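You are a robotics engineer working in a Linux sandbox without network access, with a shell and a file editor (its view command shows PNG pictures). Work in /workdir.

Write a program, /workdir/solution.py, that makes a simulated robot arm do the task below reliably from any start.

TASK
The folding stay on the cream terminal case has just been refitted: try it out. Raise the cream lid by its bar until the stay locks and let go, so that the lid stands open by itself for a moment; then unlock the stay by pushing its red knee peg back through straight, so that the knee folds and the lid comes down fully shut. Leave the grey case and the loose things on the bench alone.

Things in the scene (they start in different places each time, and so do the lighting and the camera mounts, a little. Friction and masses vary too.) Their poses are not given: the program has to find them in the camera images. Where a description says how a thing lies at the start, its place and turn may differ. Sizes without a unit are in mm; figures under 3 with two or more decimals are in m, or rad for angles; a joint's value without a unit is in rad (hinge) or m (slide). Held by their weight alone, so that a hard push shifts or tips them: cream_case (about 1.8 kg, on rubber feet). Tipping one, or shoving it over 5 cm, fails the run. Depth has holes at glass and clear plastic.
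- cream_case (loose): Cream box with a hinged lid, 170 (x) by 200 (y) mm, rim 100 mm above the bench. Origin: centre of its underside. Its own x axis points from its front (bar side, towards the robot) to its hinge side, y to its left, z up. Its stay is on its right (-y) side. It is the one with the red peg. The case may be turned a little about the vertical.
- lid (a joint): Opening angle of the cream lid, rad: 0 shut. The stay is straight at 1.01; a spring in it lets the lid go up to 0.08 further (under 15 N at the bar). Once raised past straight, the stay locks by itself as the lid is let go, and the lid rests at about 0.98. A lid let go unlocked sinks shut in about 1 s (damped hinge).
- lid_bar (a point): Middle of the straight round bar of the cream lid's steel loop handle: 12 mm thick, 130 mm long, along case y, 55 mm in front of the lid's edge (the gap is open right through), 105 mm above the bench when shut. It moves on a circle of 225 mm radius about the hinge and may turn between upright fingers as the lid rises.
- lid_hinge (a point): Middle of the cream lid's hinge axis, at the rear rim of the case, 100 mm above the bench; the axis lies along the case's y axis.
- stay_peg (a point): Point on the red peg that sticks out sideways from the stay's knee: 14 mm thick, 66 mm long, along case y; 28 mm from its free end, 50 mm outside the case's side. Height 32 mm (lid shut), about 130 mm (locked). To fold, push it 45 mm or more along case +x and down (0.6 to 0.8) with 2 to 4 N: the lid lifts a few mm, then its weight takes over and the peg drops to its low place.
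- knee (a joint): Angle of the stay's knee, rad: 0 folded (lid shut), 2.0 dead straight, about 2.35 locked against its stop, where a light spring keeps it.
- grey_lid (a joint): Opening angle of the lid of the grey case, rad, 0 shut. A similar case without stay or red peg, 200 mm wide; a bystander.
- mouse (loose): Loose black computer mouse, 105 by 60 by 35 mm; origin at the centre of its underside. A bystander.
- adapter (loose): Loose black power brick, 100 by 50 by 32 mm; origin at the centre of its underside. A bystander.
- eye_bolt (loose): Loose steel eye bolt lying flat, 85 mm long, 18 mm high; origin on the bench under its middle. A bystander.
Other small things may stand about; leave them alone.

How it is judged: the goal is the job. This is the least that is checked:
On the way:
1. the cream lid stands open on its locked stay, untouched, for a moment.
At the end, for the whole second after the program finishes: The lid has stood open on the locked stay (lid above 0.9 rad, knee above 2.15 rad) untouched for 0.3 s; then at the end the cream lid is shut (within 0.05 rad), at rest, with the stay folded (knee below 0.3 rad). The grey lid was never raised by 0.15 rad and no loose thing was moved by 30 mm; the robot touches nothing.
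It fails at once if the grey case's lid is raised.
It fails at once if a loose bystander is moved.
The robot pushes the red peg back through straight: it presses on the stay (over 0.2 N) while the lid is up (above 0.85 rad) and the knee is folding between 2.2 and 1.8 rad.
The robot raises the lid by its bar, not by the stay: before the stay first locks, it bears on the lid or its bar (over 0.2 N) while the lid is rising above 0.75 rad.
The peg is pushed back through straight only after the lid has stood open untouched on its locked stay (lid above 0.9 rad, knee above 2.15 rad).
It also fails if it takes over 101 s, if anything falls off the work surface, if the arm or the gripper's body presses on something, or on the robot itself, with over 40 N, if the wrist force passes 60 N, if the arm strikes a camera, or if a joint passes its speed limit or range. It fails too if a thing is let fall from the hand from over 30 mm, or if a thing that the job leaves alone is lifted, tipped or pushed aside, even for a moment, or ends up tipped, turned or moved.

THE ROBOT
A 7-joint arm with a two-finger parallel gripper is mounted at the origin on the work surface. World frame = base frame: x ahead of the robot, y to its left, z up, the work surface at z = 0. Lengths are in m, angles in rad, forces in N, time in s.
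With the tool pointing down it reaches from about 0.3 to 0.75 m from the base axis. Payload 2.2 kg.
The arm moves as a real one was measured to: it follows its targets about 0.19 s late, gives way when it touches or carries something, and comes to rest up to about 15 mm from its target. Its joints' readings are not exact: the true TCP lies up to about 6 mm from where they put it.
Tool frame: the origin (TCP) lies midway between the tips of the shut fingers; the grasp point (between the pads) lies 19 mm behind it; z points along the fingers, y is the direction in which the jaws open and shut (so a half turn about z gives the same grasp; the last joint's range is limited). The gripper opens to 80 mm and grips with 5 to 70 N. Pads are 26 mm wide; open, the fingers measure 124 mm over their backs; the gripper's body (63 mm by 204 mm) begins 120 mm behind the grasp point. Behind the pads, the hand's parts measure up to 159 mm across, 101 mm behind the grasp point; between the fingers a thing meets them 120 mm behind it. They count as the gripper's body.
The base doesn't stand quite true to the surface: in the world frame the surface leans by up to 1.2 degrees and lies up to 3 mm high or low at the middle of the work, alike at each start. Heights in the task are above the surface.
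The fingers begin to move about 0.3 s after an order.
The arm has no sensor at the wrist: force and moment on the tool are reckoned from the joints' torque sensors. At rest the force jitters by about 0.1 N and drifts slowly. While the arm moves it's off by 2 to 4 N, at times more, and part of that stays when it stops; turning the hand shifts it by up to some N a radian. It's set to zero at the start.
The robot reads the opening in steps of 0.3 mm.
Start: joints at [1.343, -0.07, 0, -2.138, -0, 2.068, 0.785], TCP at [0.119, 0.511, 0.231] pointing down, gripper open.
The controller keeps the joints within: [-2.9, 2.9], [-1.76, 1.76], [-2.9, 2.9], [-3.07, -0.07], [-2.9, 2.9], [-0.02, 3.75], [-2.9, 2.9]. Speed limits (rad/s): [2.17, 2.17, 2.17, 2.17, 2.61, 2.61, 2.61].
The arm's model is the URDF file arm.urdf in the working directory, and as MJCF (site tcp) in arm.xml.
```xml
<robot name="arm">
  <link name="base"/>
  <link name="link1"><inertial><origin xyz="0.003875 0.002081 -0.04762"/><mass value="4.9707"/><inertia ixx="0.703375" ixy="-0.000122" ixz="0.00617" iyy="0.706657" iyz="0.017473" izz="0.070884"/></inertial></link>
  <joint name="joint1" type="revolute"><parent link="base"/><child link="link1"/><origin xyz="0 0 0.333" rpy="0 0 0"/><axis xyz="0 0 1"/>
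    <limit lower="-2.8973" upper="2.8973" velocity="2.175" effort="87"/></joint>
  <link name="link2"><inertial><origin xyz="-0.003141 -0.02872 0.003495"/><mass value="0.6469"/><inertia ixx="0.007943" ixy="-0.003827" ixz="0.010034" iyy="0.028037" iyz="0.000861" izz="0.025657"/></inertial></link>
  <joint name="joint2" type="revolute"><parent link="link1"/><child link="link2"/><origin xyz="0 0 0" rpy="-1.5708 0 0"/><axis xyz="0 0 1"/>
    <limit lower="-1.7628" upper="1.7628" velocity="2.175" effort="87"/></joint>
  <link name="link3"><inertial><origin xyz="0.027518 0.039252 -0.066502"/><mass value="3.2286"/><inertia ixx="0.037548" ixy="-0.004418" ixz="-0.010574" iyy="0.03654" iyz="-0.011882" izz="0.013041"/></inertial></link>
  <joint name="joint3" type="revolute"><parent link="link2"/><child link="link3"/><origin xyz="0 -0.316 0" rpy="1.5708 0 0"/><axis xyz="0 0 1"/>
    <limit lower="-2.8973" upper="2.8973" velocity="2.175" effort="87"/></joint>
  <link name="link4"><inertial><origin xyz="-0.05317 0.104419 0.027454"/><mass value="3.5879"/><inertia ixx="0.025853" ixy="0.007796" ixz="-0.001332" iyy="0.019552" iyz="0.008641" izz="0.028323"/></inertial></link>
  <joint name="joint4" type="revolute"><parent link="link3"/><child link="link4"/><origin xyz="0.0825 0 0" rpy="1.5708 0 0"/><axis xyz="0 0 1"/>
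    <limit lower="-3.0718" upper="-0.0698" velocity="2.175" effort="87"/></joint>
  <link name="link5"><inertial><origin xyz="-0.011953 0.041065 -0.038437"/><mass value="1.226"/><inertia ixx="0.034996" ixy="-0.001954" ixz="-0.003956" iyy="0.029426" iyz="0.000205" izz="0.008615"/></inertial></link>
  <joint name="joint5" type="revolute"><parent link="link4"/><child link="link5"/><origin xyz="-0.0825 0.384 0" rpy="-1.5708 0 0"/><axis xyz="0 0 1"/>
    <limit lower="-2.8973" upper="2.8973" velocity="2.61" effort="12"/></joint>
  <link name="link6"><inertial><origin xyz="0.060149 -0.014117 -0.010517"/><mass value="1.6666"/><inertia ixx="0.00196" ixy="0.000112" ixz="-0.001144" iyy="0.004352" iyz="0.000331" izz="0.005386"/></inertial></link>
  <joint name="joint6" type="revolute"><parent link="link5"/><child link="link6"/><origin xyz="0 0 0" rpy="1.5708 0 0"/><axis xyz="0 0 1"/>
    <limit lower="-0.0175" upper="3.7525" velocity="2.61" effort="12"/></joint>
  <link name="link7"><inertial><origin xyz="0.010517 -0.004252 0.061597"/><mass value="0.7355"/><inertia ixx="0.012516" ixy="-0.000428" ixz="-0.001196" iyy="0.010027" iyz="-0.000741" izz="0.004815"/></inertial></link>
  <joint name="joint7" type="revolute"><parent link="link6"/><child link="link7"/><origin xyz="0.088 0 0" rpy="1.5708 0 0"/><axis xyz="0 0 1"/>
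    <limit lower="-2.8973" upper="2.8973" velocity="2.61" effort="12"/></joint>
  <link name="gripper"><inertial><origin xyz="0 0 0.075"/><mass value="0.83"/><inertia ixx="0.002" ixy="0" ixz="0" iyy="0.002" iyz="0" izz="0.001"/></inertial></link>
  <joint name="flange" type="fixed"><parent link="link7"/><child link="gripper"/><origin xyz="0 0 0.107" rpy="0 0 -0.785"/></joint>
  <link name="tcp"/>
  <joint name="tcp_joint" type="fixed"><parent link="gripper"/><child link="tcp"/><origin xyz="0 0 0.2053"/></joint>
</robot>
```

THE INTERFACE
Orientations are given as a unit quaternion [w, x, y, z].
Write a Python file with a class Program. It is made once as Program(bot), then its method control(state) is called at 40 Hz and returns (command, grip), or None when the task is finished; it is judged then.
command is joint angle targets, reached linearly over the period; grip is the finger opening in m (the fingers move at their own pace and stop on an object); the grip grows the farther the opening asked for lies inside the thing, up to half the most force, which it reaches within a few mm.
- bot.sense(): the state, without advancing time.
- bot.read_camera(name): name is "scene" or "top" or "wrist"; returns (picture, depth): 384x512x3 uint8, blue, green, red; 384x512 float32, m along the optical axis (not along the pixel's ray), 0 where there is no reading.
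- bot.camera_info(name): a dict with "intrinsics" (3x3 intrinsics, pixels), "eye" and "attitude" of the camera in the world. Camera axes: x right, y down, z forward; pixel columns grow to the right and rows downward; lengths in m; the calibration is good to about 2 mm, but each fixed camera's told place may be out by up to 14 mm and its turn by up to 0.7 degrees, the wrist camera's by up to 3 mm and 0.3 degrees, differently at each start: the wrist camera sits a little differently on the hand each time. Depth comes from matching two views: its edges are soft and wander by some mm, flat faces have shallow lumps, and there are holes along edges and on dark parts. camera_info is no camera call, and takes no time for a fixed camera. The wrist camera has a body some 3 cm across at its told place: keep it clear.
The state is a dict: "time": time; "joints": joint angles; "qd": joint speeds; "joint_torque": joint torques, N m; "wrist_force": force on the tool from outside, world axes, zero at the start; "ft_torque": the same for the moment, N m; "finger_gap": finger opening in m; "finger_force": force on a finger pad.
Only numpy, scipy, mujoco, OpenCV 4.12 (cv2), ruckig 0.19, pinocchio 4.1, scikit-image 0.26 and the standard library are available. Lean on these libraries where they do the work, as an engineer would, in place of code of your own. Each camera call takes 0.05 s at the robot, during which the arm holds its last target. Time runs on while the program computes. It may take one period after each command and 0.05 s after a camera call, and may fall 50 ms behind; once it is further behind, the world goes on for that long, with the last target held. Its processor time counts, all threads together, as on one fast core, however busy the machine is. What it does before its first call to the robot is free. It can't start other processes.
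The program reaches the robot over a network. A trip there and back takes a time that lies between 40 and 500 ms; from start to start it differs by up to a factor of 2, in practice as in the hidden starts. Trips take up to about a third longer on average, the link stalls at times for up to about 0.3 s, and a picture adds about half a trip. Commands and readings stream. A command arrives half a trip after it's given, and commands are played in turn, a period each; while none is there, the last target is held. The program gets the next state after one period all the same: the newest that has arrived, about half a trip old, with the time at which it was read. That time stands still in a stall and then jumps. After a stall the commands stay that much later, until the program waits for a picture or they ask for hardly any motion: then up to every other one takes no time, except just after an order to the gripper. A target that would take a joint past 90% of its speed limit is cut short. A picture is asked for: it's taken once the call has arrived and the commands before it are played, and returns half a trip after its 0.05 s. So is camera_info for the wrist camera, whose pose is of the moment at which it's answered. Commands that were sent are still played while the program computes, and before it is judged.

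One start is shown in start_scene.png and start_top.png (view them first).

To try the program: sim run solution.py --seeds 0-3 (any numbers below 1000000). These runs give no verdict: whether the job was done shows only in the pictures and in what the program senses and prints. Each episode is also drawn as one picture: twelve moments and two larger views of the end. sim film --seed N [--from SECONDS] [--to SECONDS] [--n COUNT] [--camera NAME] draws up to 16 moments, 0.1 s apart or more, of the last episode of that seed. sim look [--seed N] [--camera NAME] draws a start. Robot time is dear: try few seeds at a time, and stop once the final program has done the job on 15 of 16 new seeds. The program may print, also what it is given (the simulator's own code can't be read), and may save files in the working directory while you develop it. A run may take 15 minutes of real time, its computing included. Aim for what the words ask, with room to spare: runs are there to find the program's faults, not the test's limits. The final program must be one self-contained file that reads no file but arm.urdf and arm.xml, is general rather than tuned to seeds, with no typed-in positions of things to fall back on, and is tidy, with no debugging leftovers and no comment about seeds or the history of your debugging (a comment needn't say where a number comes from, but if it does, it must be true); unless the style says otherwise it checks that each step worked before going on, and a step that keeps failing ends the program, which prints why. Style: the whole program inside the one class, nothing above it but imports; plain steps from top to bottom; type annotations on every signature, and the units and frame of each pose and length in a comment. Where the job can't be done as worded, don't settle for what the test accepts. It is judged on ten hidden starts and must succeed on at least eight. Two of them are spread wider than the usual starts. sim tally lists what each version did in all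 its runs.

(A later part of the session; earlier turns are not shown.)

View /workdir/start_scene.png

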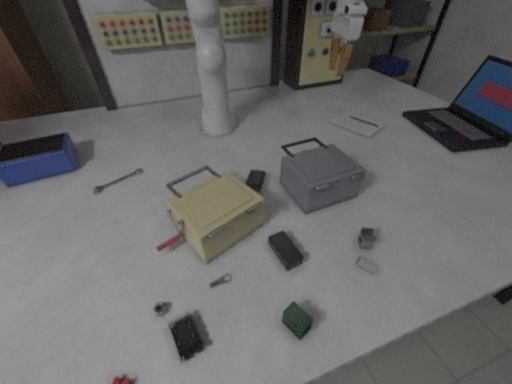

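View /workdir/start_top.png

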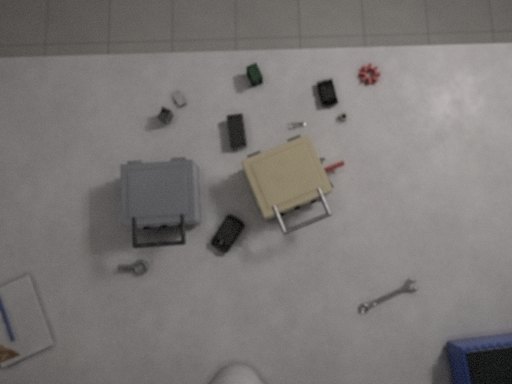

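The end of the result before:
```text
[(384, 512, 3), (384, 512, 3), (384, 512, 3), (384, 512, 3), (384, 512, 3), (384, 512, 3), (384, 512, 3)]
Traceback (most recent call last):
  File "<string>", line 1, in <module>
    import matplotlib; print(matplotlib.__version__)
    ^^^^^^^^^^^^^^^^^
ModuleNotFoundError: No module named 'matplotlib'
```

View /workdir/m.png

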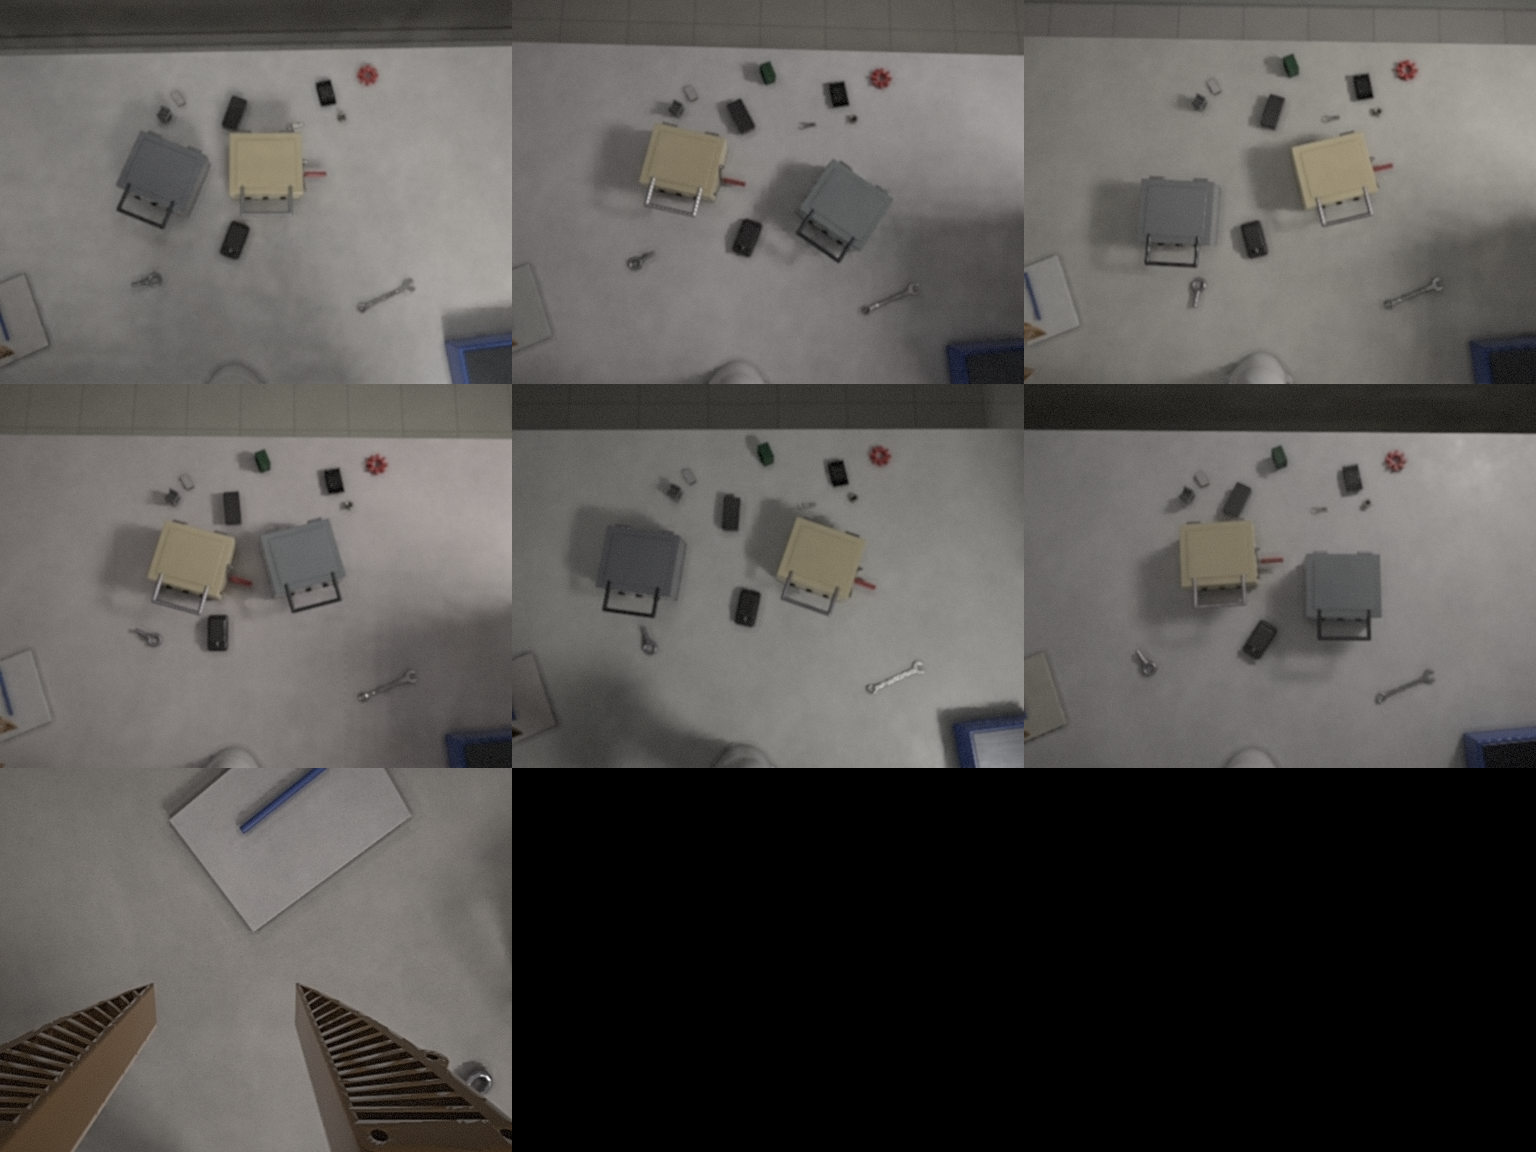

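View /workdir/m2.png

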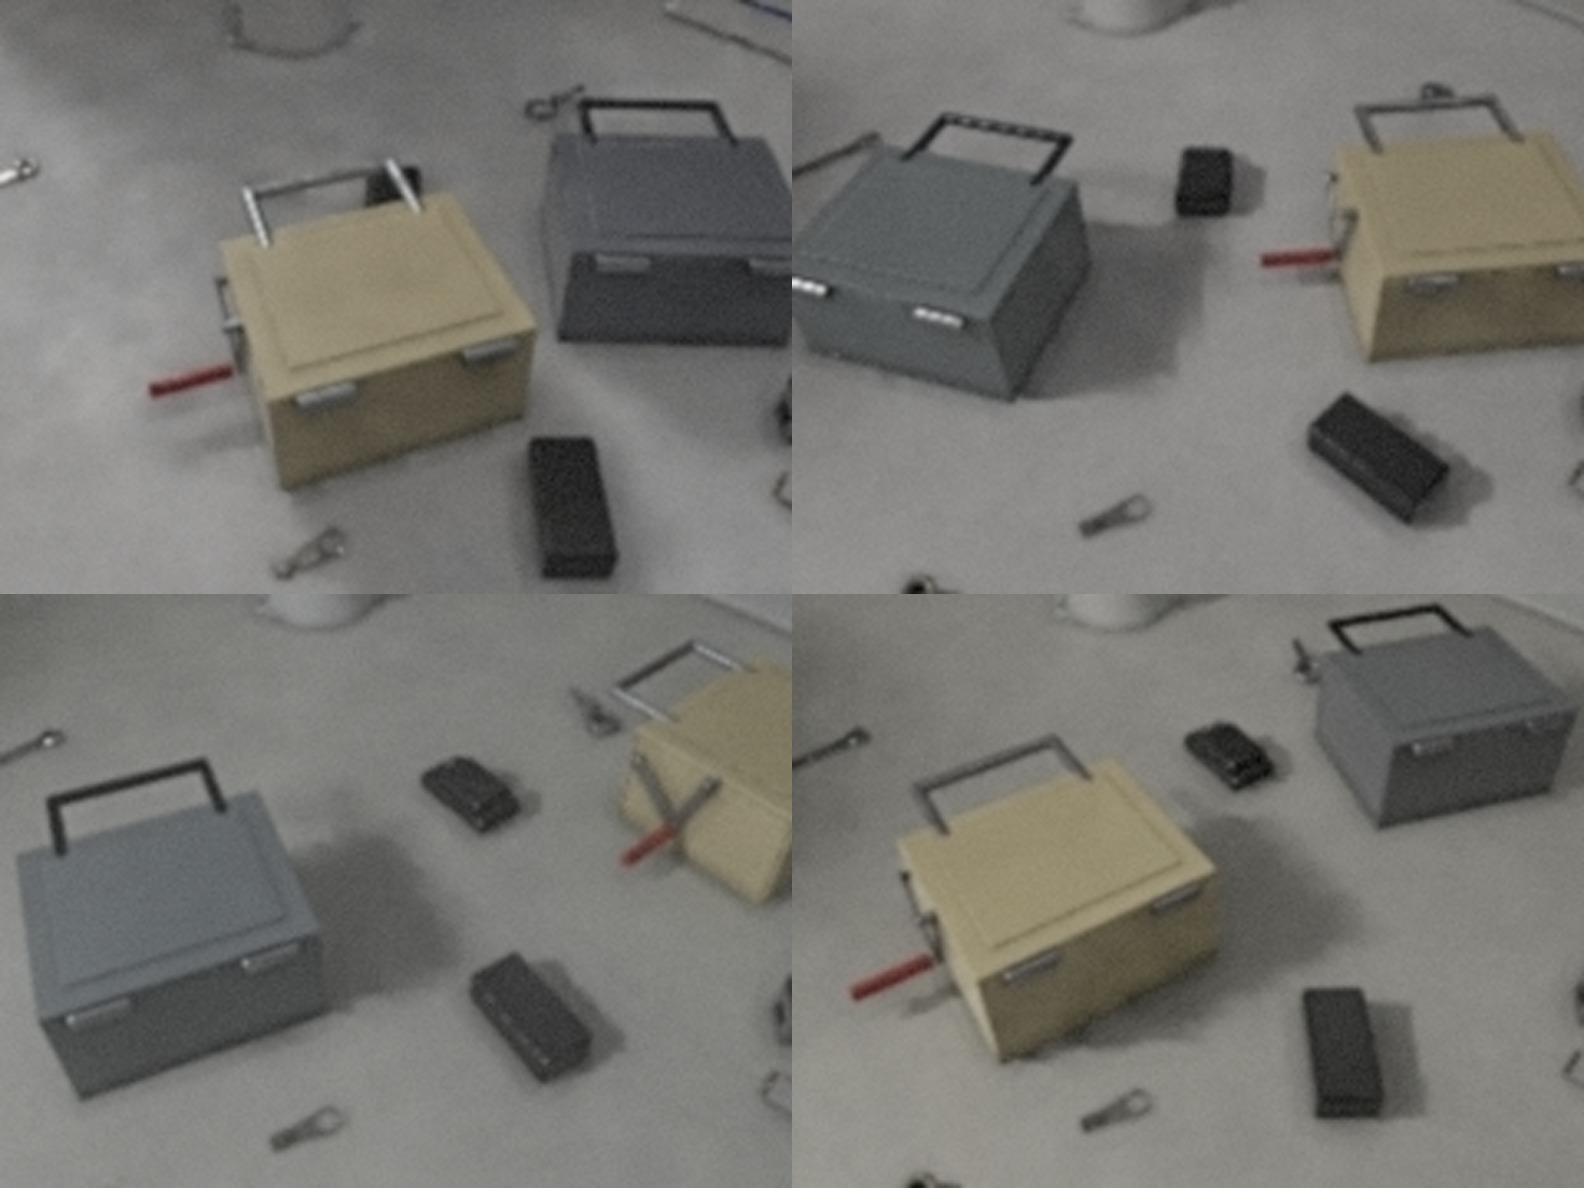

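```bash
cd /workdir; cat > u.py <<'E'
import cv2,numpy as np,pickle,glob
from scipy.spatial.transform import Rotation as Ro
np.set_printoptions(precision=4,suppress=True,linewidth=170)
def cloud(dep,info):
    K=info['intrinsics'];R=Ro.from_quat(np.roll(info['attitude'],-1)).as_matrix()
    v,u=np.indices(dep.shape)
    r=np.stack([(u-K[0,2])/K[0,0],(v-K[1,2])/K[1,1],np.ones(u.shape)],-1)@R.T
    return info['eye']+r*dep[...,None]
E
python3 -c "
from u import *
import mujoco
o=[]
for f in sorted(glob.glob('data/cap*')):
    d=pickle.load(open(f,'rb'))
    (im,dep),info=d['top'];P=cloud(dep,info)
    hsv=cv2.cvtColor(cv2.GaussianBlur(im,(3,3),0),cv2.COLOR_BGR2HSV)
    m=(abs(P[...,2])<.025)&(P[...,0]>.25)&(P[...,0]<.8)&(abs(P[...,1])<.45)&(dep>0)
    Q=P[m];A=np.c_[Q[:,:2],np.ones(len(Q))];c=np.linalg.lstsq(A,Q[:,2],rcond=None)[0];print(c,np.std(A@c-Q[:,2]))
    cr=(hsv[...,0]>14)&(hsv[...,0]<35)&(hsv[...,1]>50)&(P[...,2]>.08)&(P[...,2]<.14)
    print(cr.sum(),np.percentile(hsv[cr],[5,50,95],axis=0).T,np.median(P[cr],axis=0),np.median(P[cr][:,2]-P[cr][:,:2]@c[:2]-c[2]))
    z=cv2.applyColorMap(np.clip((P[...,2]+.02)*1600,0,255).astype('u1'),cv2.COLORMAP_JET);z[dep==0]=0
    o.append(np.hstack([im,z,cv2.cvtColor(hsv[...,1],8)]))
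cv2.imwrite('m.png',np.vstack(o[:3]))
M=mujoco.MjModel.from_xml_path('arm.xml');D=mujoco.MjData(M);D.qpos[:]=d['state']['joints'];mujoco.mj_forward(M,D)
R=D.site_xmat[0].reshape(3,3);i=d['wrist'][1];print(D.site_xpos[0],R,R.T@(i['eye']-D.site_xpos[0]),R.T@Ro.from_quat(np.roll(i['attitude'],-1)).as_matrix(),sep='\n')
"
```

View /workdir/m.png

```text
[-0.0028  0.0264 -0.005 ] 0.0057561769976977135
4037 [[ 21.  21.  22.]
 [ 54.  60.  62.]
 [141. 148. 152.]] [ 0.5982 -0.0807  0.0992] 0.10804353010555873
[0.0006 0.0169 0.0073] 0.0038077307889928
4169 [[ 20.  21.  21.]
 [ 54.  61.  64.]
 [119. 129. 132.]] [0.6214 0.1571 0.1198] 0.10936826004760819
[-0.0078  0.0164  0.0153] 0.003330333718632168
4724 [[ 20.  21.  22.]
 [ 54.  61.  64.]
 [120. 133. 139.]] [0.5569 0.3027 0.1243] 0.10842095855152974
[-0.0071  0.0074  0.0071] 0.004234069445458173
4187 [[ 21.  22.  22.]
 [ 53.  60.  62.]
 [144. 155. 159.]] [ 0.5772 -0.201   0.1107] 0.10902109225777523
[0.1181 0.5096 0.2295]
[[ 0.2258  0.9742 -0.0008]
 [ 0.9742 -0.2258 -0.0034]
 [-0.0035 -0.     -1.    ]]
[ 0.0668  0.0191 -0.1864]
[[ 0.0006 -0.9727 -0.2322]
 [ 1.      0.0005  0.0003]
 [-0.0002 -0.2322  0.9727]]
```

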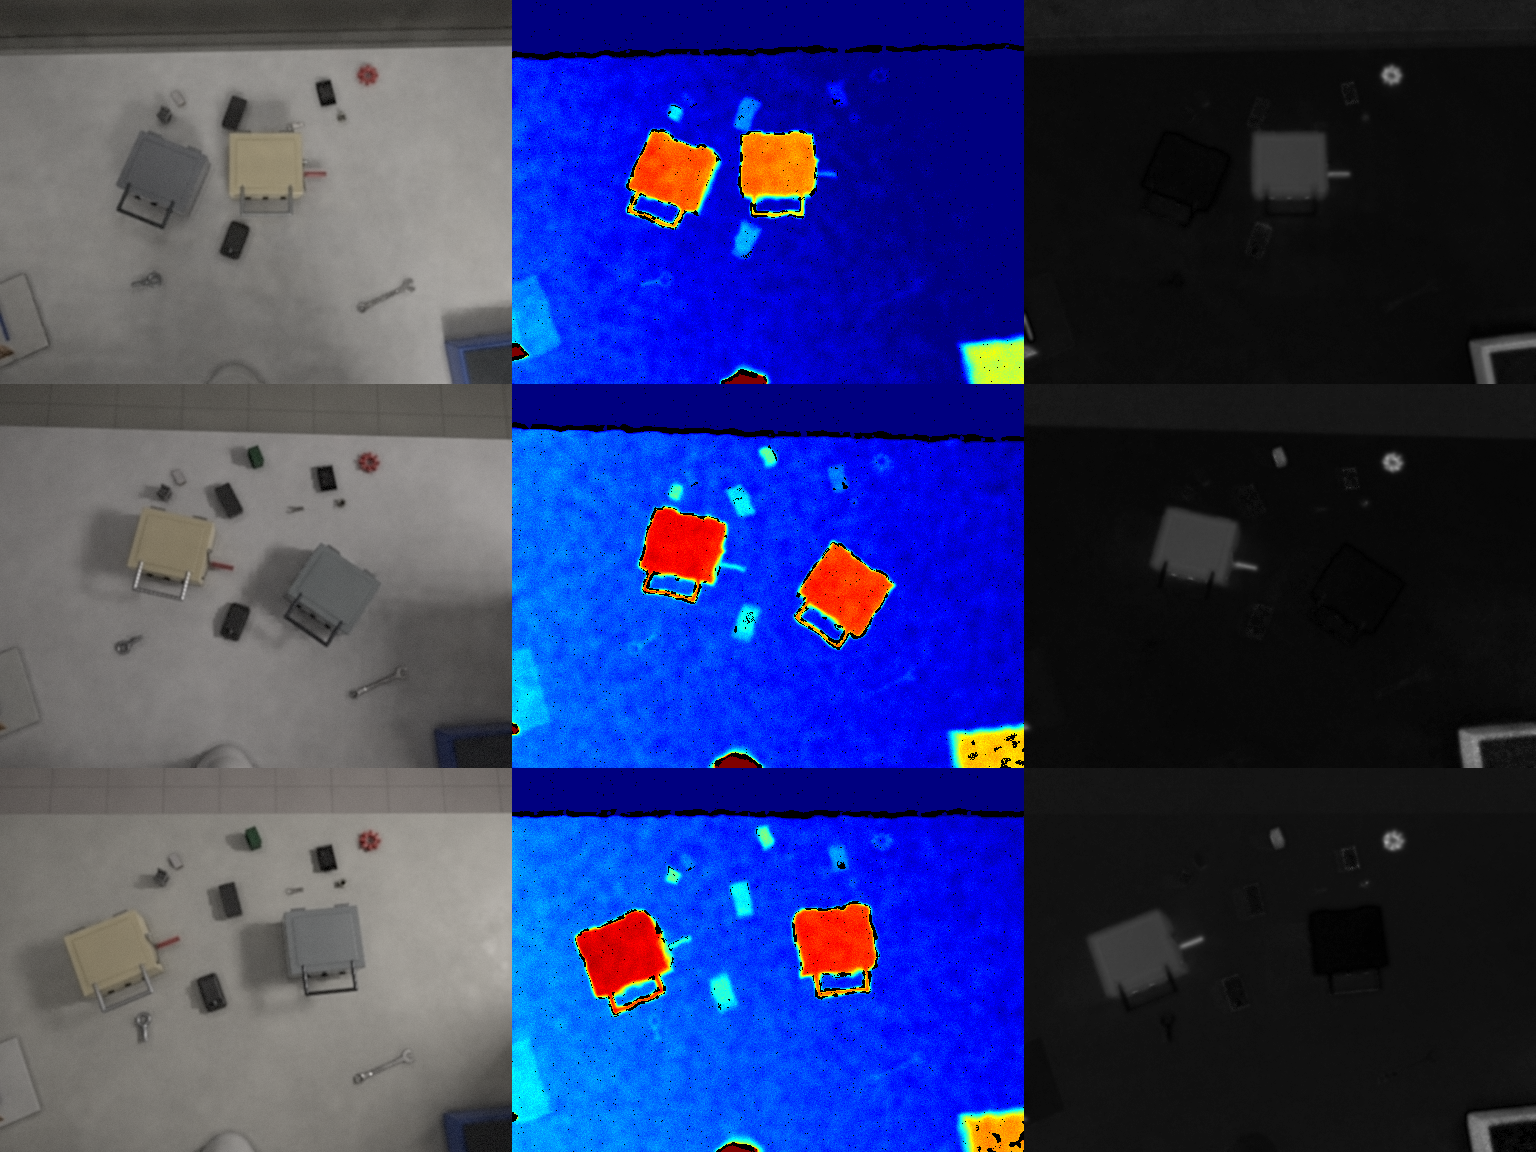

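```bash
cd /workdir; cat > probe.py <<'E'
import numpy as np, pickle, cv2, mujoco, ruckig
from scipy.spatial.transform import Rotation as Ro
class Program:
    def __init__(s,bot):
        s.bot=bot; s.M=mujoco.MjModel.from_xml_path('arm.xml'); s.D=mujoco.MjData(s.M)
        s.st=bot.sense(); s.q=s.st['joints'].copy(); s.g=.08; s.log=[]; s.pics=[]; s.gen=s.run()
    def control(s,st):
        s.st=st
        try: next(s.gen)
        except StopIteration:
            pickle.dump((s.log,s.pics),open('data/probe_%d.pkl'%int(s.pics[0][3]['eye'][0]*1e6),'wb')); return None
        s.log.append((st,s.q.copy(),s.g)); return s.q,s.g
    def pic(s,n):
        im,d=s.bot.read_camera(n); i=s.bot.camera_info(n); s.pics.append((n,im,d,i,s.bot.sense()))
        K=i['intrinsics'];R=Ro.from_quat(np.roll(i['attitude'],-1)).as_matrix();v,u=np.indices(d.shape)
        r=np.stack([(u-K[0,2])/K[0,0],(v-K[1,2])/K[1,1],np.ones(u.shape)],-1)@R.T
        return im,i['eye']+r*d[...,None]
    def ik(s,p,R,q):
        q=q.copy();J=np.zeros((6,7))
        for _ in range(100):
            s.D.qpos[:]=q;mujoco.mj_kinematics(s.M,s.D);mujoco.mj_comPos(s.M,s.D);mujoco.mj_jacSite(s.M,s.D,J[:3],J[3:],0)
            e=np.r_[p-s.D.site_xpos[0],Ro.from_matrix(R@s.D.site_xmat[0].reshape(3,3).T).as_rotvec()]
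            if np.linalg.norm(e)<1e-5:break
            J[:,2]=0;d=np.linalg.lstsq(J,e,rcond=1e-3)[0];q+=d*min(1,.3/abs(d).max())
        return q
    def go(s,q,T):
        q0=s.q.copy()
        for t in np.linspace(0,1,int(T*40)):
            s.q=q0+(q-q0)*t**3*(10-15*t+6*t*t); yield
        for _ in range(50): yield
    def run(s):
        im,P=s.pic('top');hsv=cv2.cvtColor(cv2.GaussianBlur(im,(3,3),0),cv2.COLOR_BGR2HSV)
        m=(hsv[...,0]>14)&(hsv[...,0]<35)&(hsv[...,1]>40)&(P[...,2]>.08)&(P[...,2]<.15)
        n,l,stt,_=cv2.connectedComponentsWithStats(cv2.morphologyEx(m.astype('u1'),cv2.MORPH_OPEN,np.ones((5,5))));Q=P[l==1+stt[1:,4].argmax()]
        c,wh,a=cv2.minAreaRect(Q[:,:2].astype('f4'));yaw=np.radians((a+45)%90-45);print(c,wh,yaw)
        C=Ro.from_euler('z',yaw).as_matrix();o=np.r_[c,0];R=C@np.array([[0,1,0],[1,0,0],[0,0,-1.]])
        yield from s.go(s.ik(o+C@[-.04,-.075,.34],R,s.q),3);s.pic('wrist');s.pic('wrist')
        yield from s.go(s.ik(o+C@[-.14,-.03,.19],R,s.q),2);s.pic('wrist')
        yield from s.go(s.ik(o+C@[-.14,0,.16],R,s.q),1.5);s.pic('wrist')
        for d in ([.003,0,0],[.006,0,0],[.012,0,0],[.012,0,.004],[.012,0,.008]):
            yield from s.go(s.ik(o+C@(np.array([-.14,0,.16])+d),R,s.q),.3)
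        s.g=0
        yield from s.go(s.ik(o+C@[-.02,0,.28],R,s.q),5);s.pic('wrist');s.pic('scene')
E
sim run probe.py --seeds 1-2
python3 -c "
from u import *
import mujoco
M=mujoco.MjModel.from_xml_path('arm.xml');D=mujoco.MjData(M)
def fk(q):
    D.qpos[:]=q;mujoco.mj_kinematics(M,D);return D.site_xpos[0].copy()
o=[]
for f in sorted(glob.glob('data/probe*')):
    log,pics=pickle.load(open(f,'rb'))
    a=[];b=[]
    for n,im,dep,info,st in [pics[i] for i in (1,3,5)]:
        P=cloud(dep,info);z=cv2.applyColorMap(np.clip((P[...,2]+.02)*1600,0,255).astype('u1'),cv2.COLORMAP_JET);z[dep==0]=0
        a.append(im);b.append(z)
    o+=[np.hstack(a),np.hstack(b)]
cv2.imwrite('m.png',np.vstack(o))
for st,q,g in log[::12]: print('%.2f'%st['time'],(fk(q)*1e3).round(1),((fk(st['joints'])-fk(q))*1e3).round(1),((st['joints']-q)*1e3).round(1),st['wrist_force'].round(1))
"
```

View /workdir/m.png

```text
seed 1: ran (32.22 s)
  peaks (forces smoothed over 0.04 s; joint_speed as a share of its limit): {'wrist_N': 0.98, 'joint_speed': 0.47}
  printed:
    (0.6034674644470215, -0.0821155458688736) (0.2019633799791336, 0.1749015748500824) -0.02258427183414446
seed 2: ran (33.41 s)
  peaks (forces smoothed over 0.04 s; joint_speed as a share of its limit): {'wrist_N': 0.77, 'joint_speed': 0.34}
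  printed:
    (0.6274778842926025, 0.16144299507141113) (0.2143673151731491, 0.18031427264213562) -0.17695200757560642
seed 1 drawn, picture: /workdir/pics/film_6_1.png
seed 2 drawn, picture: /workdir/pics/film_6_2.png
2 run
0.00 [118.1 509.6 229.5] [0. 0. 0.] [0. 0. 0. 0. 0. 0. 0.] [0. 0. 0.]
0.82 [123.6 509.  230.5] [-5.4  0.6 -1. ] [10.3 -1.2 -0.  -3.9  0.   2.7 10.8] [0.2 0.1 0. ]
1.12 [154.8 504.5 236. ] [-36.7   5.   -6.6] [ 69.9  -7.9  -0.  -26.7  -0.   18.3  72.9] [-0.  -0.5  0.4]
1.43 [220.5 488.3 247.8] [-102.1   20.   -19.8] [195.3 -22.2  -0.  -77.3  -0.   51.4 204.8] [0.5 0.1 0.3]
1.68 [312.8 448.3 265.2] [-182.1   56.9  -37.1] [ 356.7  -43.2   -0.7 -147.1    0.    99.8  381.1] [-2.2 -0.6 -0.6]
2.02 [410.8 378.  285.7] [-226.3  117.6  -48.9] [ 475.1  -67.9   -4.7 -210.    -0.   152.8  503.3] [-0.5 -0.4 -0.5]
2.31 [491.2 286.1 306. ] [-225.7  181.   -52.8] [ 535.2  -84.8   -8.8 -241.3    0.   172.9  564.5] [-1.4  0.8  0.3]
2.62 [541.7 195.6 323. ] [-171.4  211.2  -50. ] [ 497.4  -80.2  -11.7 -229.1    0.   165.8  524.5] [ 1.4 -1.2 -0.5]
2.92 [565.8 129.8 334.2] [-104.9  191.3  -40.9] [ 396.   -68.1  -13.1 -191.8    0.   140.8  419. ] [-0.1  0.5 -1.2]
3.23 [573.8  99.2 339.3] [-48.9 124.9 -26.9] [ 245.6  -51.4  -13.4 -136.1    0.   101.6  262.4] [ 0.1 -1.3  0.1]
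3.51 [574.9  94.7 340. ] [-19.3  57.9 -14.9] [118.1 -36.9 -13.4 -87.7   0.   67.2 128.7] [ 0.2 -2.  -0.8]
3.81 [574.9  94.7 340. ] [-5.4 12.1 -6.9] [ 35.6 -26.4 -13.4 -54.3   0.   43.7  40.7] [-0.6 -0.1  1.1]
4.12 [574.9  94.7 340. ] [-1.9 -0.3 -4.6] [ 13.4 -21.6 -13.4 -42.2   0.   35.7  14.8] [ 1.2 -1.1  0.7]
4.40 [574.9  94.7 340. ] [-1.8 -0.2 -4.7] [ 13.4 -20.7 -13.3 -41.2   0.   35.2  14. ] [ 1.7 -0.7  1. ]
4.72 [574.9  94.7 340. ] [-1.8 -0.2 -4.7] [ 13.4 -20.7 -13.3 -41.1  -0.   35.1  13.9] [ 1.8 -0.6  1.4]
7.49 [574.   96.  337.5] [-0.9 -1.5 -2.1] [ 10.9 -18.4 -13.3 -31.8   0.   28.1  11.5] [ 1.7 -0.4  1.7]
7.82 [567.1 105.2 319.4] [  6.1 -10.8  15.9] [ -6.9  -2.1 -13.3  34.5  -0.  -22.   -6.4] [ 1.8 -0.4  1.6]
8.15 [550.  122.2 283.7] [ 23.1 -27.6  51.3] [ -42.    30.6  -13.   165.5    0.  -120.9  -41.5] [ 1.3 -0.7  1.7]
8.44 [524.2 139.8 241.3] [ 44.1 -41.2  85.1] [ -83.3   72.8   -5.5  308.4    0.  -238.5  -83.4] [ 2.6 -0.8  0.2]
8.74 [499.1 151.4 207.6] [ 59.5 -38.2  85.5] [ -92.8  103.4   -1.8  353.1    0.  -268.2 -102.1] [ 1.7 -1.5  0.1]
9.02 [485.9 156.1 191.8] [ 54.6 -24.7  61.6] [ -71.6  100.9   -0.7  291.3    0.  -215.9  -82.4] [-0.9 -1.6  0.5]
9.34 [484.4 156.6 190. ] [ 29.1 -11.3  26.3] [ -36.3   63.4   -0.7  152.3    0.  -113.5  -46.6] [1.4 0.  0.4]
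9.62 [484.4 156.6 190. ] [ 8.6 -4.4  2.6] [-12.5  37.   -0.7  56.7   0.  -45.1 -23. ] [-0.1  0.1  0.7]
9.95 [484.4 156.6 190. ] [-0.  -3.6 -4.3] [ -6.   20.   -0.7  16.7   0.  -19.2 -15.5] [ 0.1 -0.6 -1.5]
10.18 [484.4 156.6 190. ] [-0.3 -3.6 -3.7] [ -6.   17.2  -0.7  14.8   0.  -18.4 -15.3] [ 0.4 -1.3 -1.5]
10.54 [484.4 156.6 190. ] [-0.3 -3.6 -3.7] [ -6.   17.1  -0.7  14.6   0.  -18.1 -15.3] [ 0.5 -1.3 -1.7]
12.09 [484.8 158.3 188.2] [-0.7 -5.4 -1.9] [ -9.   12.2  -0.7  13.8   0.  -22.2 -18.3] [ 0.9 -1.5 -1.5]
12.39 [486.5 166.2 180.3] [ -2.4 -13.3   6. ] [-22.6  -9.6  -0.7  10.1   0.  -40.4 -31.9] [ 0.8 -1.5 -1.5]
12.65 [488.5 177.2 169.1] [ -4.3 -24.2  17. ] [-41.2 -39.8  -0.7   4.6   0.  -64.5 -50.3] [ 0.5 -1.9 -1.3]
12.98 [489.5 184.7 161.5] [ -6.3 -27.   22.3] [-44.7 -60.1  -0.7  -6.3   0.  -68.9 -53.5] [ 0.1 -1.5 -0. ]
13.28 [489.7 186.1 160. ] [ -6.6 -18.3  15.3] [-28.2 -46.7  -0.7 -11.    0.  -47.6 -37.5] [ 0.1 -0.1  0.8]
13.59 [489.7 186.1 160. ] [-6.1 -9.3  3.7] [-11.9 -20.   -0.7 -11.   -0.  -22.5 -21.4] [ 0.  -1.1 -0.4]
13.88 [489.7 186.1 160. ] [-6.1 -6.2 -0.3] [ -6.3 -11.   -0.7 -11.   -0.  -14.  -15.7] [ 1.8 -1.  -0.9]
14.16 [489.7 186.1 160. ] [-6.  -6.1 -0.3] [ -6.2 -11.   -0.7 -11.    0.  -13.6 -15.5] [ 1.8 -1.  -0.9]
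14.49 [489.7 186.1 160. ] [-5.9 -6.1 -0.3] [ -6.3 -11.   -0.7 -11.    0.  -13.6 -15.4] [ 1.9 -1.  -0.9]
16.03 [492.6 185.6 160. ] [-8.9 -5.6 -0.3] [ -3.3 -18.1  -0.7 -19.9   0.  -11.8 -12.5] [ 1.6 -0.7 -0.7]
16.31 [492.6 185.6 160. ] [-8.9 -5.6 -0.3] [ -3.3 -18.2  -0.7 -19.9   0.  -11.8 -12.5] [ 1.7 -0.7 -0.6]
16.62 [492.6 185.6 160. ] [-8.7 -5.5 -0.2] [ -3.3 -18.1  -0.7 -19.9   0.  -11.2 -12.5] [ 1.1 -0.4 -0.7]
16.93 [492.6 185.6 160. ] [-8.5 -5.4 -0.5] [ -3.3 -17.4  -0.7 -19.9   0.   -9.9 -12.5] [ 0.8 -1.3 -0.7]
17.24 [492.6 185.6 160. ] [-8.5 -5.4 -0.5] [ -3.3 -17.3  -0.7 -19.9   0.   -9.8 -12.5] [ 0.9 -1.4 -0.9]
17.56 [495.2 185.1 160. ] [-11.   -5.   -0.5] [ -0.8 -23.6  -0.7 -27.8   0.   -8.2 -10. ] [ 1.  -1.4 -0.8]
17.86 [495.6 185.  160. ] [-11.4  -4.9  -0.5] [ -0.4 -24.5  -0.7 -28.9   0.   -8.   -9.6] [ 0.9 -1.3 -1. ]
18.16 [495.6 185.  160. ] [-11.   -4.7  -0.5] [ -0.4 -23.7  -0.7 -27.9   0.   -7.8  -9.6] [ 1.2 -1.2 -0.3]
18.45 [495.6 185.  160. ] [-9.4 -4.1 -0.7] [ -0.4 -18.9  -0.7 -22.6   0.   -7.8  -9.6] [-0.   0.1  0.8]
18.72 [495.6 185.  160. ] [-9.2 -4.1 -0.8] [ -0.4 -18.1  -0.7 -22.    0.   -7.8  -9.6] [-0.1  0.2  0.4]
18.97 [499.  184.4 160. ] [-12.6  -3.5  -0.8] [  2.9 -26.5  -0.7 -32.6   0.   -5.6  -6.3] [-0.   0.6  0.5]
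19.36 [501.5 184.  160. ] [-15.1  -3.   -0.8] [  5.3 -32.5  -0.7 -40.2   0.   -4.   -3.9] [-0.1  0.5  0.4]
19.59 [501.5 184.  160. ] [-15.1  -3.   -0.8] [  5.3 -32.5  -0.7 -40.1   0.   -4.   -3.9] [-0.6  0.4  0.5]
19.94 [501.5 184.  160. ] [-10.3  -1.6  -0.5] [  4.7 -21.3  -0.7 -25.9   0.   -4.   -3.9] [ 0.7  0.4 -0.9]
20.23 [501.5 184.  160. ] [-9.5 -1.4 -1.1] [  4.5 -17.5  -0.7 -23.    0.   -4.   -3.9] [-0.6 -0.3 -1.8]
20.54 [501.5 184.  161. ] [-9.4 -1.4 -2.1] [  4.4 -16.1  -0.7 -23.9   0.   -1.5  -3.9] [-0.4 -0.6 -1.9]
20.86 [501.5 184.  164. ] [-9.4 -1.4 -5. ] [  4.4 -12.1  -0.7 -27.3   0.    5.9  -3.9] [-0.7 -0.7 -1.9]
21.16 [501.5 184.  164. ] [-9.3 -1.4 -5. ] [  4.4 -12.1  -0.7 -27.    0.    5.9  -3.9] [-0.8 -0.8 -1.8]
21.46 [501.5 184.  164. ] [-7.  -0.5 -2.8] [  4.5 -12.1  -0.7 -22.    0.    5.9  -3.9] [ 0.1 -0.5 -1.2]
21.72 [501.5 184.  164. ] [-6.9 -0.4 -2.6] [  4.4 -12.1  -0.7 -21.6   0.    5.9  -3.9] [ 0.1 -0.7 -0.7]
22.07 [501.5 184.  164.2] [-6.9 -0.4 -2.8] [  4.4 -11.9  -0.7 -21.8   0.    6.3  -3.9] [ 0.2 -1.  -0.9]
22.36 [501.5 184.  168. ] [-6.9 -0.4 -6.6] [  4.4  -6.8  -0.7 -26.2   0.   15.8  -3.9] [ 0.1 -0.9 -0.9]
22.64 [501.5 184.  168. ] [-6.9 -0.4 -6.6] [  4.4  -6.8  -0.7 -26.2   0.   15.8  -3.9] [ 0.1 -0.9 -0.8]
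22.96 [501.5 184.  168. ] [-4.8  0.3 -4.6] [  4.4  -6.8  -0.7 -21.7   0.   15.8  -3.9] [-0.2 -0.3  0.1]
23.24 [501.5 184.  168. ] [-4.4  0.5 -4.2] [  4.4  -6.8  -0.7 -20.8   0.   15.8  -3.9] [-0.6 -0.5  0.6]
23.52 [501.5 184.  168. ] [-4.4  0.5 -4.2] [  4.4  -6.8  -0.7 -20.8   0.   15.8  -3.9] [-0.7 -0.6  0.8]
23.85 [501.7 184.  168.2] [-4.7  0.5 -4.4] [  4.6  -7.2  -0.7 -21.9   0.   16.5  -3.7] [-0.7 -0.7  0.8]
24.15 [503.4 183.9 169.6] [-6.3  0.5 -5.8] [  5.7  -9.7  -0.7 -28.9   0.   21.   -2.6] [-0.6 -0.4  1. ]
24.45 [507.2 183.9 172.9] [-10.1   0.6  -9.1] [  8.3 -15.5  -0.7 -45.5   0.   31.7  -0.1] [-0.5 -0.5  1. ]
24.77 [513.6 183.7 178.4] [-15.5   0.9 -13.8] [ 12.2 -25.4  -0.7 -71.5   0.   49.7   4.3] [-1.1 -0.9  0.6]
25.05 [522.4 183.2 186.3] [-21.3   1.6 -18.9] [  16.7  -39.4   -0.7 -104.6    0.    75.1   10.4] [-0.4 -1.2 -1.6]
25.34 [533.1 182.4 196.2] [-27.1   2.5 -23.6] [  21.3  -56.1   -0.7 -140.1    0.   101.    18.1] [ 0.1 -0.8 -2.1]
25.67 [545.  181.1 207.7] [-32.5   3.6 -28.8] [  25.8  -67.8   -0.7 -169.4    0.   119.4   27. ] [-0.6 -1.5 -0.4]
25.93 [557.4 179.3 220.1] [-37.1   5.1 -34.1] [  30.2  -78.    -0.7 -196.6    0.   136.4   36.5] [ 0.8 -0.7  0.1]
26.25 [569.3 177.  232.8] [-37.5   6.5 -35.7] [  31.6  -82.5   -0.7 -206.7    0.   142.2   42.4] [-1.5 -1.8 -1.1]
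26.53 [580.1 174.4 245. ] [-37.    7.6 -36.8] [  32.   -85.1   -0.7 -213.1    0.   145.9   43.2] [-0.9 -2.7 -0.8]
26.85 [589.3 171.8 256. ] [-33.2   8.1 -34.6] [  30.   -81.9   -0.7 -203.3   -0.   139.1   41.4] [-1.1 -1.7  1.7]
27.13 [596.6 169.3 265.1] [-29.5   8.3 -32. ] [  27.7  -77.6   -0.7 -191.     0.   130.7   39.2] [-0.1 -1.1 -1.2]
27.47 [602.  167.4 272.1] [-23.2   7.4 -26. ] [  22.8  -66.8   -0.7 -161.3    0.   111.2   34.3] [-0.3 -2.4 -0.9]
27.77 [605.4 166.  276.7] [-17.8   6.3 -20.5] [  18.3  -56.5   -0.7 -133.2    0.    92.9   29.9] [-0.1 -0.8 -0.5]
28.04 [607.2 165.2 279.2] [-13.2   5.  -15.3] [  14.2  -46.4   -0.7 -106.3    0.    75.6   25.7] [ 0.5  0.1 -1.9]
28.33 [607.8 165.  280. ] [ -8.7   3.6 -10.1] [ 10.  -36.   -0.7 -78.6   0.   57.9  21.5] [-0.6 -0.4 -0.8]
28.63 [607.8 165.  280. ] [-5.4  2.6 -6.2] [  6.9 -27.7  -0.7 -57.3   0.   44.4  18.4] [ 1.1 -1.1 -0.2]
28.96 [607.8 165.  280. ] [-3.6  2.1 -4.2] [  5.4 -22.8  -0.7 -45.5   0.   37.2  16.8] [ 0.7 -0.6  0.3]
29.26 [607.8 165.  280. ] [-3.1  2.  -3.8] [  5.2 -21.2  -0.7 -42.2   0.   35.4  16.5] [ 0.3 -1.3  0.2]
29.54 [607.8 165.  280. ] [-3.1  2.  -3.8] [  5.2 -21.   -0.7 -42.    0.   35.2  16.5] [ 0.1 -1.2  0.1]
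```

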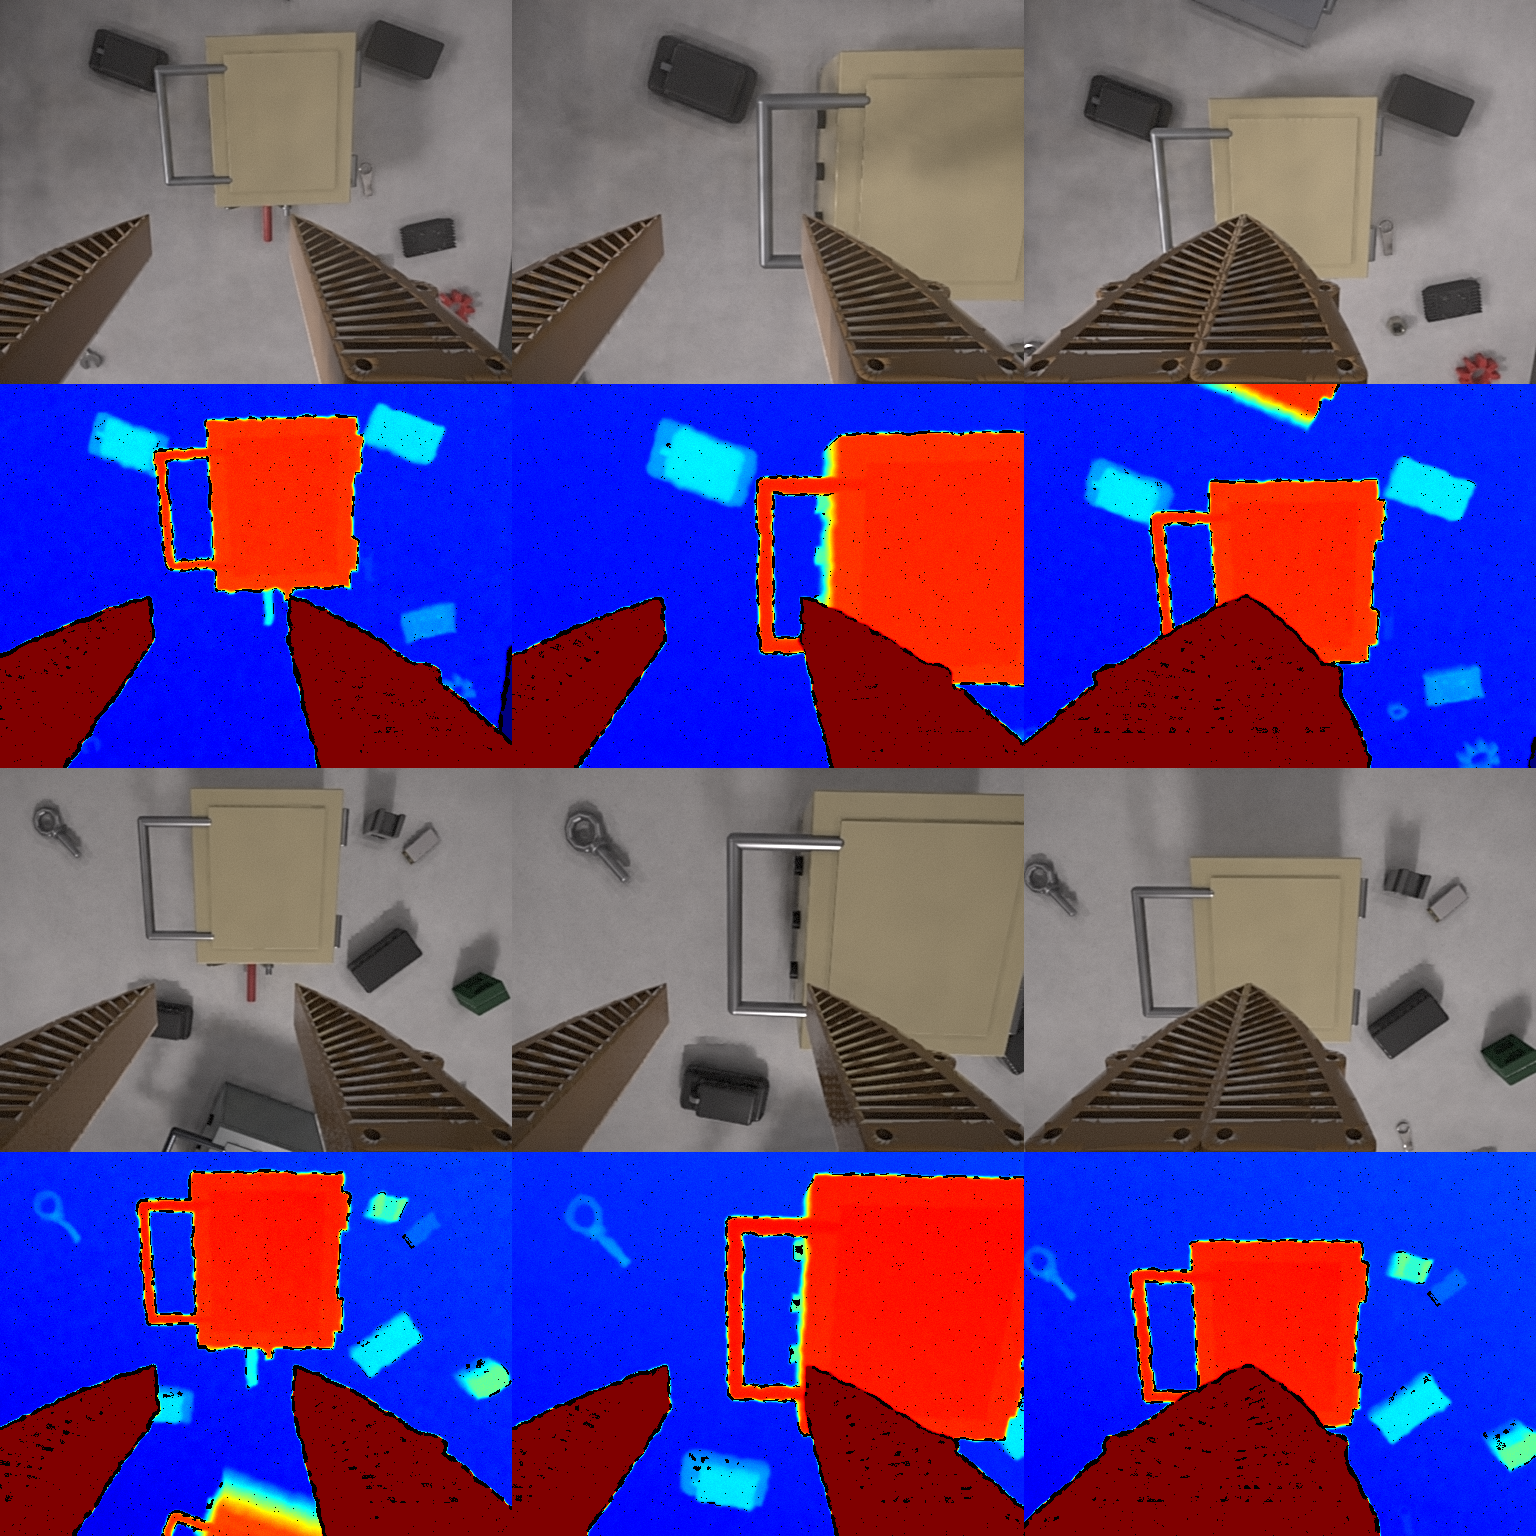

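```bash
cd /workdir; cat >> u.py <<'E'
import mujoco
M=mujoco.MjModel.from_xml_path('arm.xml');D=mujoco.MjData(M)
def fk(q):
    D.qpos[:]=q;mujoco.mj_kinematics(M,D);return D.site_xpos[0].copy()
def jac(q):
    fk(q);mujoco.mj_comPos(M,D);J=np.zeros((6,7));mujoco.mj_jacSite(M,D,J[:3],J[3:],0);return J
E
cat > fit.py <<'E'
from u import *
rows=[]
for f in sorted(glob.glob('data/probe*')):
    log,pics=pickle.load(open(f,'rb'))
    Q=np.array([l[1] for l in log])
    for i in range(30,len(log)):
        if abs(Q[i-24:i+1]-Q[i]).max()<3e-4:
            st=log[i][0];rows.append((Q[i]-st['joints'],st['qd'],jac(st['joints'])))
Kq=np.array([40,30,50,25,35,25,10.])
for kx in (200,300,400,550,750):
  out=[]
  for j in range(7):
    A=[];b=[]
    for e,v,J in rows:
        if abs(v[j])>.003:
            K=np.diag(Kq)+J.T@np.diag([kx]*3+[15]*3)@J;Kd=np.diag([4,6,5,5,3,2,1.])+J.T@np.diag([37]*3+[2]*3)@J
            A.append([np.sign(v[j]),1]);b.append((K@e-Kd@v)[j])
    if len(b)>3:
        c=np.linalg.lstsq(A,b,rcond=None)[0];print(kx,j,len(b),c,np.std(A@c-b).round(3))
E
python3 fit.py
python3 -c "
from u import *
for f in sorted(glob.glob('data/probe*')):
    log,pics=pickle.load(open(f,'rb'))
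    for n,im,dep,info,st in pics[1:6]:
        P=cloud(dep,info);hsv=cv2.cvtColor(cv2.GaussianBlur(im,(3,3),0),cv2.COLOR_BGR2HSV)
        Q=P[(abs(P[...,2])<.025)&(dep>0)]
        for t in (.006,.003,.003):
            A=np.c_[Q[:,:2],np.ones(len(Q))];c=np.linalg.lstsq(A,Q[:,2],rcond=None)[0];Q=Q[abs(A@c-Q[:,2])<t]
        H=P[...,2]-P[...,:2]@c[:2]-c[2]
        m=(hsv[...,0]>17)&(hsv[...,0]<35)&(hsv[...,1]>40)&(H>.09)&(H<.13)
        print(c,np.percentile(H[m],[5,15,25,50,75,95]),cv2.minAreaRect(P[m][:,:2].astype('f4')),np.median(hsv[m],axis=0))
        m=(hsv[...,1]<25)&(H>.09)&(H<.13);print('  bar',np.percentile(H[m],[25,50,75]))
        m=((hsv[...,0]<7)|(hsv[...,0]>170))&(hsv[...,1]>90)&(H>.02)&(H<.06)&(P[...,0]<.7)
        if m.any():print('  peg',np.median(P[m],axis=0),np.median(H[m]),np.median(hsv[m],axis=0))
"
```

```text
200 0 27 [0.3323 0.0489] 0.126
200 1 140 [ 0.6316 -0.6171] 0.204
200 2 11 [0.4439 0.4439] 0.105
200 3 138 [0.3564 1.0523] 0.218
200 5 87 [0.9678 0.0819] 0.04
200 6 32 [ 0.3103 -0.0299] 0.003
300 0 27 [0.4574 0.1124] 0.145
300 1 140 [ 0.6257 -0.8287] 0.171
300 2 11 [0.4367 0.4367] 0.127
300 3 138 [0.4663 1.382 ] 0.279
300 5 87 [1.0094 0.2416] 0.104
300 6 32 [ 0.3103 -0.0299] 0.003
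400 0 27 [0.5826 0.1758] 0.168
400 1 140 [ 0.6198 -1.0403] 0.146
400 2 11 [0.4295 0.4295] 0.151
400 3 138 [0.5762 1.7117] 0.363
400 5 87 [1.051  0.4012] 0.19
400 6 32 [ 0.3103 -0.0299] 0.003
550 0 27 [0.7703 0.2709] 0.206
550 1 140 [ 0.6109 -1.3577] 0.134
550 2 11 [0.4187 0.4187] 0.188
550 3 138 [0.7411 2.2063] 0.508
550 5 87 [1.1135 0.6406] 0.323
550 6 32 [ 0.3103 -0.0299] 0.003
750 0 27 [1.0205 0.3978] 0.261
750 1 140 [ 0.5991 -1.7808] 0.171
750 2 11 [0.4043 0.4043] 0.238
750 3 138 [0.9609 2.8656] 0.714
750 5 87 [1.1967 0.9598] 0.501
750 6 32 [ 0.3103 -0.0299] 0.003
[0.0032 0.0054 0.002 ] [0.1067 0.1078 0.1084 0.1095 0.1103 0.1113] ((0.6170315742492676, -0.10692527890205383), (0.17462676763534546, 0.20606175065040588), 0.024569479748606682) [ 19.  67. 143.]
  bar [0.1041 0.1088 0.1104]
  peg [ 0.5983 -0.255   0.0404] 0.03786469678487166 [  1. 117. 120.]
[0.0032 0.0054 0.002 ] [0.1067 0.1078 0.1084 0.1095 0.1103 0.1113] ((0.6170244812965393, -0.10729330033063889), (0.20545710623264313, 0.17441701889038086), 89.6146469116211) [ 19.  67. 143.]
  bar [0.1044 0.1088 0.1104]
  peg [ 0.598  -0.2558  0.0404] 0.03791686711171202 [  1. 116. 128.]
[0.0033 0.0068 0.0024] [0.1072 0.1082 0.1088 0.1097 0.1103 0.1111] ((0.6099506616592407, -0.1062275841832161), (0.16913600265979767, 0.21197393536567688), 1.650556206703186) [ 19.  68. 149.]
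  bar [0.1085 0.1102 0.111 ]
[0.0037 0.0076 0.0024] [0.1073 0.1082 0.1089 0.1098 0.1103 0.1111] ((0.602064847946167, -0.11124972999095917), (0.14059367775917053, 0.23422463238239288), 9.520999908447266) [ 19.  68. 157.]
  bar [0.1086 0.1102 0.111 ]
[0.0041 0.0067 0.0019] [0.1069 0.1078 0.1084 0.1096 0.1103 0.1112] ((0.6178067326545715, -0.10883243381977081), (0.17674103379249573, 0.20705346763134003), 0.11204090714454651) [ 19.  67. 167.]
  bar [0.1051 0.1077 0.1096]
[ 0.009   0.011  -0.0015] [0.1068 0.1079 0.1086 0.1097 0.1105 0.1115] ((0.6202865242958069, 0.15116707980632782), (0.2081184685230255, 0.17510131001472473), 78.5509033203125) [ 20.  69. 144.]
  bar [0.1024 0.1077 0.1099]
  peg [0.575  0.0115 0.0423] 0.03841144610956443 [  0.  126.  107.5]
[ 0.009   0.011  -0.0015] [0.1068 0.1079 0.1086 0.1097 0.1105 0.1115] ((0.6201292276382446, 0.15062840282917023), (0.20867271721363068, 0.17472852766513824), 78.82678985595703) [ 20.  69. 144.]
  bar [0.1027 0.1077 0.1098]
  peg [0.575  0.011  0.0419] 0.03811656938498719 [  0. 126. 108.]
[ 0.009   0.0135 -0.0009] [0.1073 0.1082 0.1088 0.1098 0.1105 0.1113] ((0.6237553358078003, 0.15199677646160126), (0.20913399755954742, 0.18222136795520782), 79.1831283569336) [ 20.  69. 140.]
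  bar [0.1081 0.1102 0.111 ]
[ 0.0089  0.0142 -0.001 ] [0.1074 0.1083 0.109  0.1099 0.1105 0.1113] ((0.6193264722824097, 0.15191787481307983), (0.20953576266765594, 0.17898520827293396), 78.67594146728516) [ 20.  69. 138.]
  bar [0.1087 0.1103 0.111 ]
[ 0.0094  0.0128 -0.0021] [0.1071 0.1081 0.1087 0.1098 0.1105 0.1114] ((0.6197414994239807, 0.14999651908874512), (0.2083025872707367, 0.17535316944122314), 78.98986053466797) [ 20.  69. 153.]
  bar [0.1057 0.1094 0.1108]
```

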